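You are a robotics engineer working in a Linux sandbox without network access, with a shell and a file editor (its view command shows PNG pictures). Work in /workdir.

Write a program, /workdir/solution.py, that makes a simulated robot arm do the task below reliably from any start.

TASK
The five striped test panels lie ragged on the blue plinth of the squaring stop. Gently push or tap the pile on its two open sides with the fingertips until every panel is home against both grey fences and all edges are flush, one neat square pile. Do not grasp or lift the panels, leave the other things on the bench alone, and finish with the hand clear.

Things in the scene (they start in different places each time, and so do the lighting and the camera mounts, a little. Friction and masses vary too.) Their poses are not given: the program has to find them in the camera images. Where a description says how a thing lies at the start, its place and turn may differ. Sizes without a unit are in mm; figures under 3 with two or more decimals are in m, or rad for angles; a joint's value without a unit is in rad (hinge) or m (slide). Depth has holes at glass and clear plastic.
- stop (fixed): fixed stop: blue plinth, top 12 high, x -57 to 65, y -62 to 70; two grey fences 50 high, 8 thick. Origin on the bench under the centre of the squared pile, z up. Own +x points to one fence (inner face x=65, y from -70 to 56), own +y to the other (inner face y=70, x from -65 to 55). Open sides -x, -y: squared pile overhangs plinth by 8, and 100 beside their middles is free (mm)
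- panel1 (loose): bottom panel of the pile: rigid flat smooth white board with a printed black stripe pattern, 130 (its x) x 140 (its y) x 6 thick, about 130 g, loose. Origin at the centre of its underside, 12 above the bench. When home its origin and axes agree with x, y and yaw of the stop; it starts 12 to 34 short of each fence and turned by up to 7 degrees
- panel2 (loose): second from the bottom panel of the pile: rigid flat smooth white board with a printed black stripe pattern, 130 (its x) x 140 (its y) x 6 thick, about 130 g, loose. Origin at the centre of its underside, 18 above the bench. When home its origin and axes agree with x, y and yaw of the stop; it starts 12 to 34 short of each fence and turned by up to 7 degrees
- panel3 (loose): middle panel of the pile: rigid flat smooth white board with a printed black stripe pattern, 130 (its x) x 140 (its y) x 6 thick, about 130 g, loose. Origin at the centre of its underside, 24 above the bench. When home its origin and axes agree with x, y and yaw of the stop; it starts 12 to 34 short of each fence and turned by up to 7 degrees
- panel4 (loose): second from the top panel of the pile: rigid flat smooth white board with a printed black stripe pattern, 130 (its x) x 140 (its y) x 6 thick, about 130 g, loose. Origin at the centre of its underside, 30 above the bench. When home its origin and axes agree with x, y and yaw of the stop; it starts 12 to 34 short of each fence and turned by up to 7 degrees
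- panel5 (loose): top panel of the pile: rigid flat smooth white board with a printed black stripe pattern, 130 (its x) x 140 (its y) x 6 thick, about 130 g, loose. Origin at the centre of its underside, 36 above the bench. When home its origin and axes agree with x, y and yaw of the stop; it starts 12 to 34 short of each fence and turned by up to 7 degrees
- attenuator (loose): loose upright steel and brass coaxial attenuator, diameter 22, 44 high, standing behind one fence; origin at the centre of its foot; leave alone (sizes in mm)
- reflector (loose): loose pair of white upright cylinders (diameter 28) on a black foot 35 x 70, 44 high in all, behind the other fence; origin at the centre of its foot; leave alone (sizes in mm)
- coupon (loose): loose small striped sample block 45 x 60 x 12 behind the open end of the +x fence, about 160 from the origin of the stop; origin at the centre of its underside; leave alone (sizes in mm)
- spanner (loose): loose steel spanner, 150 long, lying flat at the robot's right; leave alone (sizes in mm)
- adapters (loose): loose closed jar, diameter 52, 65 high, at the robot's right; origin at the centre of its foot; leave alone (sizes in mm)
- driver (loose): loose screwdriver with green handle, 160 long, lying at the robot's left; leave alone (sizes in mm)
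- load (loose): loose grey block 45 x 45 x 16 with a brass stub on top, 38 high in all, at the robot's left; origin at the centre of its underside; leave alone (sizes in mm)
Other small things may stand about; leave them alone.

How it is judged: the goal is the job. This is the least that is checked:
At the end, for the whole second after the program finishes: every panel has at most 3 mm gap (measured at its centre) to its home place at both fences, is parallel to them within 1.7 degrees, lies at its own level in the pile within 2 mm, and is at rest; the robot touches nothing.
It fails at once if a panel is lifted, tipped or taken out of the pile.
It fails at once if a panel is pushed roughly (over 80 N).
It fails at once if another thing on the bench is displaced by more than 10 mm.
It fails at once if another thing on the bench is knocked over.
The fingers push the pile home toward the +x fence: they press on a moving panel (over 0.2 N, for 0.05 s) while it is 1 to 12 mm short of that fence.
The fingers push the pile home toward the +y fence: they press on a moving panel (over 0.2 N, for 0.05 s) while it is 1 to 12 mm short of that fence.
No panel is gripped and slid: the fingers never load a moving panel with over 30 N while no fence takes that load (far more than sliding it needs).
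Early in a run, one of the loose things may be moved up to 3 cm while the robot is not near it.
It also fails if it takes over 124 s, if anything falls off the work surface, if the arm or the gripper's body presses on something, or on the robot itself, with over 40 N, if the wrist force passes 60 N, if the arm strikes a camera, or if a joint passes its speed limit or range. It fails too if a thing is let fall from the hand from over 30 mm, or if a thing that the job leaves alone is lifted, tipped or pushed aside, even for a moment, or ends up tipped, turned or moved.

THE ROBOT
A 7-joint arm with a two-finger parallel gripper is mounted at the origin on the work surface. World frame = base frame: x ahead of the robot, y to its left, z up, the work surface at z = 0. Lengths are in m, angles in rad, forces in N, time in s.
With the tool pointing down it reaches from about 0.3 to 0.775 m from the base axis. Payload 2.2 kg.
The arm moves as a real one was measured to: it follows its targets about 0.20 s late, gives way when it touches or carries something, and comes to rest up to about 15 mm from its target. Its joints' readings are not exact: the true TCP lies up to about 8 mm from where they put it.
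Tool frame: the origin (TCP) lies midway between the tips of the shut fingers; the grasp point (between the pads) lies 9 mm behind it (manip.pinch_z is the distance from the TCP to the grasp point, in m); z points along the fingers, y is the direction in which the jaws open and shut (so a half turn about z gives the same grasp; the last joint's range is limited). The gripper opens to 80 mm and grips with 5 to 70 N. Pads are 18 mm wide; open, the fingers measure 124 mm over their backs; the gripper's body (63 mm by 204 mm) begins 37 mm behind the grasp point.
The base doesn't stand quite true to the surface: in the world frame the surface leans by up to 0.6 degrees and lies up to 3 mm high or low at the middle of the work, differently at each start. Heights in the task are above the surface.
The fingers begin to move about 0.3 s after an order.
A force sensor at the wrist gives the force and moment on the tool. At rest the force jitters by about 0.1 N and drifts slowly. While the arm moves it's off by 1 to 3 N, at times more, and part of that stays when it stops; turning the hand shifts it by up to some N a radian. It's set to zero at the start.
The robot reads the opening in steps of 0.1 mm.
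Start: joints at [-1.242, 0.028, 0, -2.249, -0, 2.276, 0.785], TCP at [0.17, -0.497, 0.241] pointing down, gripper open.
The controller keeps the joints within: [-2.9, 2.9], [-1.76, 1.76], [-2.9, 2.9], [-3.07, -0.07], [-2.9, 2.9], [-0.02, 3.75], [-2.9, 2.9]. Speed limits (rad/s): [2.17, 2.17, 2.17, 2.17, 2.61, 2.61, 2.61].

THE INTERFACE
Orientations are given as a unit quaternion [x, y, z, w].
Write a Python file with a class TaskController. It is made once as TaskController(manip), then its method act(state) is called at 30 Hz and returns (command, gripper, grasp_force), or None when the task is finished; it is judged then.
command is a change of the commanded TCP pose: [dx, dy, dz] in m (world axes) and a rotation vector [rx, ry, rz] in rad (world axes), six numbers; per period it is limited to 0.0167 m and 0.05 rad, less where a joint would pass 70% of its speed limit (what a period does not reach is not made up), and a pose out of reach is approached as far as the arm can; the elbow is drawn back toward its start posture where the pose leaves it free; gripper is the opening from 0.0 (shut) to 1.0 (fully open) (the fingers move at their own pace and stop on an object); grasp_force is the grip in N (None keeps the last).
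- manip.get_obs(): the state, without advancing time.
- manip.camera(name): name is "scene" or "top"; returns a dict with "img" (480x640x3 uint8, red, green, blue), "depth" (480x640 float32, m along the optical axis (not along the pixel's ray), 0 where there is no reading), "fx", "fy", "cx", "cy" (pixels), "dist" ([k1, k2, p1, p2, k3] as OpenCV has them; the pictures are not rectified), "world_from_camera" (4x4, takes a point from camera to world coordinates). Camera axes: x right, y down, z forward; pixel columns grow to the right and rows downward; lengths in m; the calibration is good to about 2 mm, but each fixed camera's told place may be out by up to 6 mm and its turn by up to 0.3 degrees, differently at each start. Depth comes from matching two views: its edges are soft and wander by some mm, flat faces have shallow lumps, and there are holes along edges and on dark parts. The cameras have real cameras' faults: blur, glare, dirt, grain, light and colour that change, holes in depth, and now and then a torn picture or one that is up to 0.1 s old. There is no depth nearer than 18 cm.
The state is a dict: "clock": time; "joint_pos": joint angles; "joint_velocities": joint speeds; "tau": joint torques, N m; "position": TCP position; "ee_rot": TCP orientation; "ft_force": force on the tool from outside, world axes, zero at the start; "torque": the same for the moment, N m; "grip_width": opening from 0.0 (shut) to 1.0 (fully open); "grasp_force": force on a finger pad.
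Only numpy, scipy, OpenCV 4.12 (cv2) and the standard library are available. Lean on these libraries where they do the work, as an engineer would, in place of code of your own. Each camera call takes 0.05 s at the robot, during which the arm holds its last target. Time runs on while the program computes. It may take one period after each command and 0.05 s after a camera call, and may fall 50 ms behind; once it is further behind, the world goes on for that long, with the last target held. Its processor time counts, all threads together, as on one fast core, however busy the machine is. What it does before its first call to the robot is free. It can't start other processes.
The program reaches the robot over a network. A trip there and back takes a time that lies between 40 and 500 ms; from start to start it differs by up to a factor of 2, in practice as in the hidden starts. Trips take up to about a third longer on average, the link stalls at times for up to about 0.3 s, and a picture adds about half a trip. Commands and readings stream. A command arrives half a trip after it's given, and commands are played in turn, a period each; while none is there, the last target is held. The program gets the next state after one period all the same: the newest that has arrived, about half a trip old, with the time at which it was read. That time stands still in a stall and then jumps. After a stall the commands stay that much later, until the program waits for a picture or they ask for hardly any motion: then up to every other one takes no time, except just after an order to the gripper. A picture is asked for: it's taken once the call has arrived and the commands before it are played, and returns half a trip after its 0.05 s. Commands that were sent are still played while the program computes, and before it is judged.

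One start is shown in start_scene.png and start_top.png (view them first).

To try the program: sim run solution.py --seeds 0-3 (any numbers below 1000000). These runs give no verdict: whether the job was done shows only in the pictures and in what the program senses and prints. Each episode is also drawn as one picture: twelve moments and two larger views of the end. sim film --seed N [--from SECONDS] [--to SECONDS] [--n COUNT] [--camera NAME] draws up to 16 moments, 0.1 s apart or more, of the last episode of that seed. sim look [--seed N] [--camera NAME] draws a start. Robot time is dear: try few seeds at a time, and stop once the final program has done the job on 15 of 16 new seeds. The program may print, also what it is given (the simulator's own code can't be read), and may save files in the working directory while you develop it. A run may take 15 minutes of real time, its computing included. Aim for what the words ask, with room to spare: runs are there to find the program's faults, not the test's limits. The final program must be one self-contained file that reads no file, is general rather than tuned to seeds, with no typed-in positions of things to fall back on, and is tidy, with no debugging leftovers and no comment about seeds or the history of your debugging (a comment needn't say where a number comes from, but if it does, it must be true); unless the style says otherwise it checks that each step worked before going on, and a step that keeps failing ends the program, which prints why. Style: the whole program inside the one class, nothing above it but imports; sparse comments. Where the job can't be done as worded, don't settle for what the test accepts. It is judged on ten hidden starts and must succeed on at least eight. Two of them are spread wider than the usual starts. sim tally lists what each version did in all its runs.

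View /workdir/start_scene.png

View /workdir/start_top.png

```bash
cd /workdir; ls -la; sim --help; sim run --help; nproc; python3 -V
```

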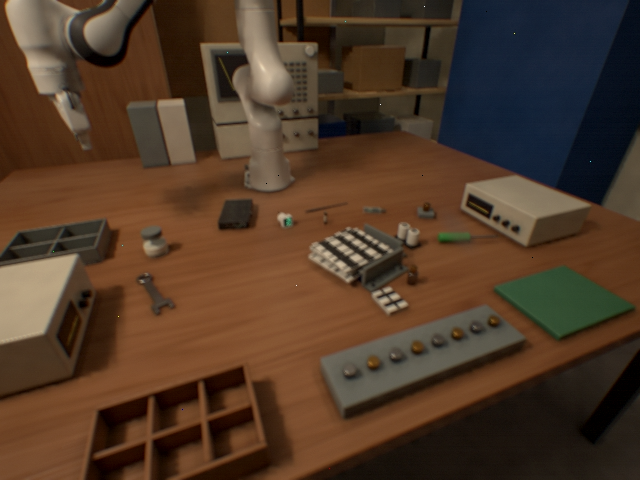

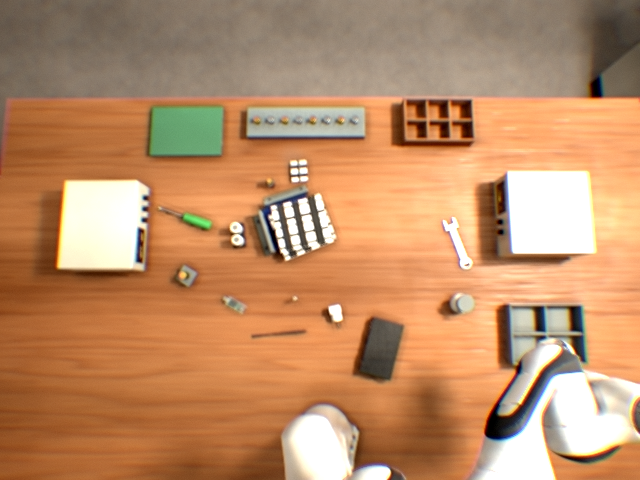

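```text
total 752
drwxr-xr-x  3 agent agent   4096 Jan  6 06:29 .
drwxr-xr-x 23 root  root    4096 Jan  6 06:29 ..
drwxr-xr-x  2 agent agent   4096 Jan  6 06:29 pics
-rw-r--r--  1 agent agent 374469 Jan  1  1970 start_scene.png
-rw-r--r--  1 agent agent 380653 Jan  1  1970 start_top.png
usage: sim [-h] {run,look,film,tally} ...

positional arguments:
  {run,look,film,tally}

options:
  -h, --help            show this help message and exit
usage: sim run [-h] [--seeds SEEDS] [--film] program

positional arguments:
  program

options:
  -h, --help     show this help message and exit
  --seeds SEEDS
  --film
4
Python 3.13.15
```

```bash
cd /workdir; sim look --help; sim film --help; mkdir -p data; cat > grab.py <<'E'
import numpy as np, pickle, time, os
class TaskController:
    def __init__(s, manip):
        s.m=manip; s.n=0
        print([a for a in dir(manip) if not a.startswith('_')], manip.pinch_z)
    def act(s, st):
        s.n+=1
        if s.n==1:
            print(st)
            d={'top':[], 'scene':[]}
            for i in range(4):
                for c in d:
                    d[c].append(s.m.camera(c)); print(c, s.m.get_obs()['clock'],end=' ')
            k=len(os.listdir('/workdir/data'))
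            pickle.dump(d,open('/workdir/data/g_%d.pkl'%int(1e6*abs(d['top'][0]['world_from_camera'][0,3])),'wb'))
            for c in d: print({k:v for k,v in d[c][0].items() if k not in('img','depth')})
        if s.n>3: return None
        return np.zeros(6),1.0,None
E
sim run grab.py --seeds 0-5; ls -lat data pics
```

```text
usage: sim look [-h] [--seed SEED] [--camera CAMERA]

options:
  -h, --help       show this help message and exit
  --seed SEED
  --camera CAMERA
usage: sim film [-h] [--seed SEED] [--from START] [--to STOP] [--n N]
                [--camera CAMERA]

options:
  -h, --help       show this help message and exit
  --seed SEED
  --from START
  --to STOP
  --n N
  --camera CAMERA
seed 0: ran (7.22 s)
  peaks (forces smoothed over 0.04 s; joint_speed as a share of its limit): {'wrist_N': 0.09, 'joint_speed': 0.0}
  printed:
    ['MotionError', 'camera', 'get_obs', 'pinch_z'] 0.0088
    {'clock': 0.0, 'joint_pos': array([-1.24210160e+00,  2.92741351e-02,  1.16606812e-04, -2.24860009e+00,
           -4.44068210e-08,  2.27619225e+00,  7.85403018e-01]), 'joint_velocities': array([-0.00209633, -0.0009678 , -0.00125205,  0.0001268 ,  0.00108143,
            0.00351204,  0.00059804]), 'tau': array([-5.29570673e-02, -2.92619266e+01, -1.55540841e-02,  2.10508987e+01,
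            4.79652415e-01,  2.30868462e+00,  2.28097007e-02]), 'position': array([ 0.16949345, -0.49675997,  0.24037171]), 'ee_rot': array([ 8.13299338e-01, -5.81844893e-01, -6.82997755e-04, -4.90696770e-04]), 'ft_force': array([0., 0., 0.]), 'torque': array([-0.00170309, -0.00110162, -0.00256172]), 'grasp_force': 0.0, 'grip_width': 1.000136645962733}
    top 0.4917 scene 1.1417 top 1.8917 scene 2.5667 top 3.275 scene 3.9167 top 4.6167 scene 5.35 {'fx': 432.1133333333333, 'fy': 431.56666666666666, 'cx': 324.15333333333336, 'cy': 239.78666666666666, 'dist': array([-0.0562 ,  0.06441,  0.0006 ,  0.00081, -0.02084]), 'world_from_camera': array([[-0.00730987, -0.98657691,  0.16313357,  0.34779854],
           [-0.99996627,  0.00782278,  0.00250193, -0.01687179],
           [-0.00374451, -0.16310978, -0.98660082,  1.18271659],
           [ 0.        ,  0.        ,  0.        ,  1.        ]])}
    {'fx': 330.26666666666665, 'fy': 330.26666666666665, 'cx': 319.5, 'cy': 239.5, 'dist': array([-0.0033,  0.0014,  0.    ,  0.    ,  0.    ]), 'world_from_camera': array([[ 0.36131424,  0.49143045, -0.79243179,  1.14698152],
           [ 0.93239226, -0.18145185,  0.31260184, -0.24634304],
           [ 0.00983385, -0.85180475, -0.52376708,  0.46338464],
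           [ 0.        ,  0.        ,  0.        ,  1.        ]])}
seed 1: ran (5.18 s)
  peaks (forces smoothed over 0.04 s; joint_speed as a share of its limit): {'wrist_N': 0.06, 'joint_speed': 0.0}
  printed:
    ['MotionError', 'camera', 'get_obs', 'pinch_z'] 0.0088
    {'clock': 0.0, 'joint_pos': array([-1.24209959e+00,  2.92703503e-02,  1.00382926e-04, -2.24860268e+00,
            5.58499198e-07,  2.27619599e+00,  7.85399106e-01]), 'joint_velocities': array([-0.00178608, -0.00102113,  0.00223639,  0.00052139,  0.00069871,
            0.00178687,  0.00126087]), 'tau': array([ 2.35581685e-01, -2.93265891e+01,  2.66407374e-01,  2.10215234e+01,
            4.79228643e-01,  2.30409219e+00,  2.25154209e-02]), 'position': array([ 0.16948646, -0.49676249,  0.2403729 ]), 'ee_rot': array([ 8.13296232e-01, -5.81849238e-01, -6.80987400e-04, -4.89257714e-04]), 'ft_force': array([0., 0., 0.]), 'torque': array([ 0.00252793, -0.00578379,  0.00171119]), 'grasp_force': 0.0, 'grip_width': 1.000136645962733}
    top 0.3167 scene 0.7583 top 1.2333 scene 1.675 top 2.0917 scene 2.5667 top 3.0583 scene 3.5 {'fx': 432.1133333333333, 'fy': 431.56666666666666, 'cx': 324.15333333333336, 'cy': 239.78666666666666, 'dist': array([-0.0562 ,  0.06441,  0.0006 ,  0.00081, -0.02084]), 'world_from_camera': array([[-1.99281785e-02, -9.86319097e-01,  1.63638342e-01,
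             3.40044280e-01],
           [-9.99795370e-01,  2.02284231e-02,  1.68539096e-04,
             9.42764020e-04],
           [-3.47637895e-03, -1.63601498e-01, -9.86520382e-01,
             1.20258961e+00],
           [ 0.00000000e+00,  0.00000000e+00,  0.00000000e+00,
             1.00000000e+00]])}
    {'fx': 330.26666666666665, 'fy': 330.26666666666665, 'cx': 319.5, 'cy': 239.5, 'dist': array([-0.0033,  0.0014,  0.    ,  0.    ,  0.    ]), 'world_from_camera': array([[ 0.39657287,  0.4429204 , -0.80408425,  1.15317396],
           [ 0.91799008, -0.18664513,  0.34993972, -0.26494376],
           [ 0.00491703, -0.87691796, -0.48061493,  0.41863203],
           [ 0.        ,  0.        ,  0.        ,  1.        ]])}
seed 2: ran (6.57 s)
  peaks (forces smoothed over 0.04 s; joint_speed as a share of its limit): {'wrist_N': 0.08, 'joint_speed': 0.0}
  printed:
    ['MotionError', 'camera', 'get_obs', 'pinch_z'] 0.0088
    {'clock': 0.0, 'joint_pos': array([-1.24209696e+00,  2.92767569e-02,  1.25405538e-04, -2.24860035e+00,
           -1.53572744e-06,  2.27619907e+00,  7.85400621e-01]), 'joint_velocities': array([ 1.28176807e-03,  3.14459694e-04,  1.34560367e-03, -1.77257422e-03,
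            1.21102792e-03,  9.09405819e-04,  2.70719660e-05]), 'tau': array([-1.21761787e-01, -2.92464898e+01, -8.67944893e-02,  2.10578237e+01,
            4.81671180e-01,  2.31023565e+00,  1.86600231e-02]), 'position': array([ 0.16950037, -0.49675883,  0.24037082]), 'ee_rot': array([ 8.13304228e-01, -5.81838061e-01, -6.81650644e-04, -4.89188347e-04]), 'ft_force': array([0., 0., 0.]), 'torque': array([ 0.00063665,  0.00332145, -0.00180899]), 'grasp_force': 0.0, 'grip_width': 1.000136645962733}
    top 0.4167 scene 1.025 top 1.6167 scene 2.275 top 2.8333 scene 3.4917 top 4.0917 scene 4.7083 {'fx': 432.1133333333333, 'fy': 431.56666666666666, 'cx': 324.15333333333336, 'cy': 239.78666666666666, 'dist': array([-0.0562 ,  0.06441,  0.0006 ,  0.00081, -0.02084]), 'world_from_camera': array([[ 0.01438547, -0.98550725,  0.16902221,  0.33939622],
           [-0.99968622, -0.01764225, -0.01778234,  0.00887185],
           [ 0.02050656, -0.16871337, -0.98545181,  1.20562287],
           [ 0.        ,  0.        ,  0.        ,  1.        ]])}
    {'fx': 330.26666666666665, 'fy': 330.26666666666665, 'cx': 319.5, 'cy': 239.5, 'dist': array([-0.0033,  0.0014,  0.    ,  0.    ,  0.    ]), 'world_from_camera': array([[ 0.34550956,  0.48213799, -0.80508764,  1.16541765],
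           [ 0.93832627, -0.18931134,  0.2893182 , -0.24070628],
           [-0.01292093, -0.85539709, -0.51781162,  0.44681824],
           [ 0.        ,  0.        ,  0.        ,  1.        ]])}
seed 3: ran (5.68 s)
  peaks (forces smoothed over 0.04 s; joint_speed as a share of its limit): {'wrist_N': 0.04, 'joint_speed': 0.0}
  printed:
    ['MotionError', 'camera', 'get_obs', 'pinch_z'] 0.0088
    {'clock': 0.0, 'joint_pos': array([-1.24209863e+00,  2.92631555e-02,  1.53249713e-04, -2.24860410e+00,
            2.95909189e-06,  2.27619266e+00,  7.85401053e-01]), 'joint_velocities': array([ 1.15457291e-04,  3.78628713e-04, -6.54706713e-04, -1.56050263e-03,
           -1.74195040e-04, -1.34655601e-03, -3.38445425e-06]), 'tau': array([-3.03338322e-01, -2.93854085e+01, -2.67107690e-01,  2.09850198e+01,
            4.80739906e-01,  2.30098923e+00,  2.44755744e-02]), 'position': array([ 0.16951336, -0.49675263,  0.24037577]), 'ee_rot': array([ 8.13310866e-01, -5.81828784e-01, -6.79027432e-04, -4.89900173e-04]), 'ft_force': array([0., 0., 0.]), 'torque': array([-0.00168245, -0.00233891, -0.0035766 ]), 'grasp_force': 0.0, 'grip_width': 1.000136645962733}
    top 0.3583 scene 0.925 top 1.425 scene 1.8833 top 2.4083 scene 2.9333 top 3.4583 scene 3.95 {'fx': 432.1133333333333, 'fy': 431.56666666666666, 'cx': 324.15333333333336, 'cy': 239.78666666666666, 'dist': array([-0.0562 ,  0.06441,  0.0006 ,  0.00081, -0.02084]), 'world_from_camera': array([[ 0.02329636, -0.98885411,  0.14705382,  0.34258542],
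           [-0.99968213, -0.02162362,  0.01296358, -0.00302843],
           [-0.00963925, -0.14730908, -0.98904354,  1.20323096],
           [ 0.        ,  0.        ,  0.        ,  1.        ]])}
    {'fx': 330.26666666666665, 'fy': 330.26666666666665, 'cx': 319.5, 'cy': 239.5, 'dist': array([-0.0033,  0.0014,  0.    ,  0.    ,  0.    ]), 'world_from_camera': array([[ 3.60313981e-01,  4.90706615e-01, -7.93335272e-01,
             1.16096119e+00],
           [ 9.32831082e-01, -1.89462846e-01,  3.06480019e-01,
            -2.54339674e-01],
           [ 8.42144995e-05, -8.50476836e-01, -5.26012495e-01,
             4.52457106e-01],
           [ 0.00000000e+00,  0.00000000e+00,  0.00000000e+00,
             1.00000000e+00]])}
seed 4: ran (7.43 s)
  peaks (forces smoothed over 0.04 s; joint_speed as a share of its limit): {'wrist_N': 0.06, 'joint_speed': 0.0}
  printed:
    ['MotionError', 'camera', 'get_obs', 'pinch_z'] 0.0088
    {'clock': 0.0, 'joint_pos': array([-1.24209919e+00,  2.92662795e-02,  1.01051132e-04, -2.24860112e+00,
            8.53903925e-07,  2.27619349e+00,  7.85396952e-01]), 'joint_velocities': array([-6.16828252e-04, -1.20184830e-03, -7.02961942e-04,  4.06860055e-04,
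            1.10910298e-03, -1.93922498e-04, -7.85339157e-05]), 'tau': array([ 1.82823176e-01, -2.93760358e+01,  2.08869307e-01,  2.09974318e+01,
            4.74583230e-01,  2.30469805e+00,  1.73965024e-02]), 'position': array([ 0.16948717, -0.49676273,  0.24037549]), 'ee_rot': array([ 8.13297113e-01, -5.81848009e-01, -6.79644781e-04, -4.88447683e-04]), 'ft_force': array([0., 0., 0.]), 'torque': array([ 0.00664323, -0.00477145,  0.00713407]), 'grasp_force': 0.0, 'grip_width': 1.000136645962733}
    top 0.5333 scene 1.275 top 1.95 scene 2.5917 top 3.3417 scene 3.9667 top 4.8583 scene 5.5417 {'fx': 432.1133333333333, 'fy': 431.56666666666666, 'cx': 324.15333333333336, 'cy': 239.78666666666666, 'dist': array([-0.0562 ,  0.06441,  0.0006 ,  0.00081, -0.02084]), 'world_from_camera': array([[ 0.01176856, -0.98577523,  0.16765648,  0.33823726],
           [-0.99985941, -0.00959833,  0.01374897, -0.01068963],
           [-0.01194417, -0.16779471, -0.9857496 ,  1.20865568],
           [ 0.        ,  0.        ,  0.        ,  1.        ]])}
    {'fx': 330.26666666666665, 'fy': 330.26666666666665, 'cx': 319.5, 'cy': 239.5, 'dist': array([-0.0033,  0.0014,  0.    ,  0.    ,  0.    ]), 'world_from_camera': array([[ 0.35622726,  0.45108728, -0.81830459,  1.16564343],
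           [ 0.93430576, -0.18434792,  0.30510422, -0.22716745],
           [-0.01322411, -0.87323314, -0.4871232 ,  0.44849193],
           [ 0.        ,  0.        ,  0.        ,  1.        ]])}
seed 5: ran (5.5 s)
  peaks (forces smoothed over 0.04 s; joint_speed as a share of its limit): {'wrist_N': 0.06, 'joint_speed': 0.0}
  printed:
    ['MotionError', 'camera', 'get_obs', 'pinch_z'] 0.0088
    {'clock': 0.0, 'joint_pos': array([-1.24209881e+00,  2.92793230e-02,  1.18892659e-04, -2.24860227e+00,
            1.23725700e-06,  2.27619519e+00,  7.85396401e-01]), 'joint_velocities': array([-0.00103767, -0.00159613,  0.00066154,  0.00034306,  0.00107029,
           -0.0022334 , -0.00112952]), 'tau': array([-8.18726561e-02, -2.92023537e+01, -4.62903358e-02,  2.10752741e+01,
            4.79565142e-01,  2.31309874e+00,  2.44250613e-02]), 'position': array([ 0.16949588, -0.49675838,  0.2403683 ]), 'ee_rot': array([ 8.13302496e-01, -5.81840476e-01, -6.84491196e-04, -4.92406962e-04]), 'ft_force': array([0., 0., 0.]), 'torque': array([-0.00056143,  0.00150277,  0.00240896]), 'grasp_force': 0.0, 'grip_width': 1.000136645962733}
    top 0.4583 scene 0.9583 top 1.425 scene 1.9083 top 2.3167 scene 2.8417 top 3.3583 scene 3.825 {'fx': 432.1133333333333, 'fy': 431.56666666666666, 'cx': 324.15333333333336, 'cy': 239.78666666666666, 'dist': array([-0.0562 ,  0.06441,  0.0006 ,  0.00081, -0.02084]), 'world_from_camera': array([[-0.01607337, -0.98716898,  0.15886805,  0.34026197],
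           [-0.99983793,  0.01457992, -0.01056168,  0.0018862 ],
           [ 0.00810988, -0.15901207, -0.98724333,  1.19143688],
           [ 0.        ,  0.        ,  0.        ,  1.        ]])}
    {'fx': 330.26666666666665, 'fy': 330.26666666666665, 'cx': 319.5, 'cy': 239.5, 'dist': array([-0.0033,  0.0014,  0.    ,  0.    ,  0.    ]), 'world_from_camera': array([[ 0.36887148,  0.47670629, -0.7979254 ,  1.15331113],
           [ 0.92912726, -0.16545062,  0.33067904, -0.25979927],
           [ 0.02561953, -0.86335231, -0.50395082,  0.44485589],
           [ 0.        ,  0.        ,  0.        ,  1.        ]])}
seed 0 drawn, picture: /workdir/pics/film_6_0.png
seed 1 drawn, picture: /workdir/pics/film_6_1.png
seed 2 drawn, picture: /workdir/pics/film_6_2.png
seed 3 drawn, picture: /workdir/pics/film_6_3.png
seed 4 drawn, picture: /workdir/pics/film_6_4.png
seed 5 drawn, picture: /workdir/pics/film_6_5.png
6 run
pics:
total 6748
-rw-r--r-- 1 agent agent 1156387 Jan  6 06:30 film_6_5.png
drwxr-xr-x 2 agent agent    4096 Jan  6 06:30 .
-rw-r--r-- 1 agent agent 1155836 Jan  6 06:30 film_6_4.png
-rw-r--r-- 1 agent agent 1114150 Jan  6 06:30 film_6_3.png
-rw-r--r-- 1 agent agent 1133780 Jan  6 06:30 film_6_2.png
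-rw-r--r-- 1 agent agent 1153485 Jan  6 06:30 film_6_1.png
-rw-r--r-- 1 agent agent 1173944 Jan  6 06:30 film_6_0.png
drwxr-xr-x 4 agent agent    4096 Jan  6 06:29 ..

data:
total 100832
-rw-r--r-- 1 agent agent 17206499 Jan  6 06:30 g_338237.pkl
drwxr-xr-x 2 agent agent     4096 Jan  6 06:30 .
-rw-r--r-- 1 agent agent 17206499 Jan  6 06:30 g_340261.pkl
-rw-r--r-- 1 agent agent 17206499 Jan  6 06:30 g_347798.pkl
-rw-r--r-- 1 agent agent 17206499 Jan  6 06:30 g_339396.pkl
-rw-r--r-- 1 agent agent 17206499 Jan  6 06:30 g_340044.pkl
-rw-r--r-- 1 agent agent 17206499 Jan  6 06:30 g_342585.pkl
drwxr-xr-x 4 agent agent     4096 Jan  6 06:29 ..
```

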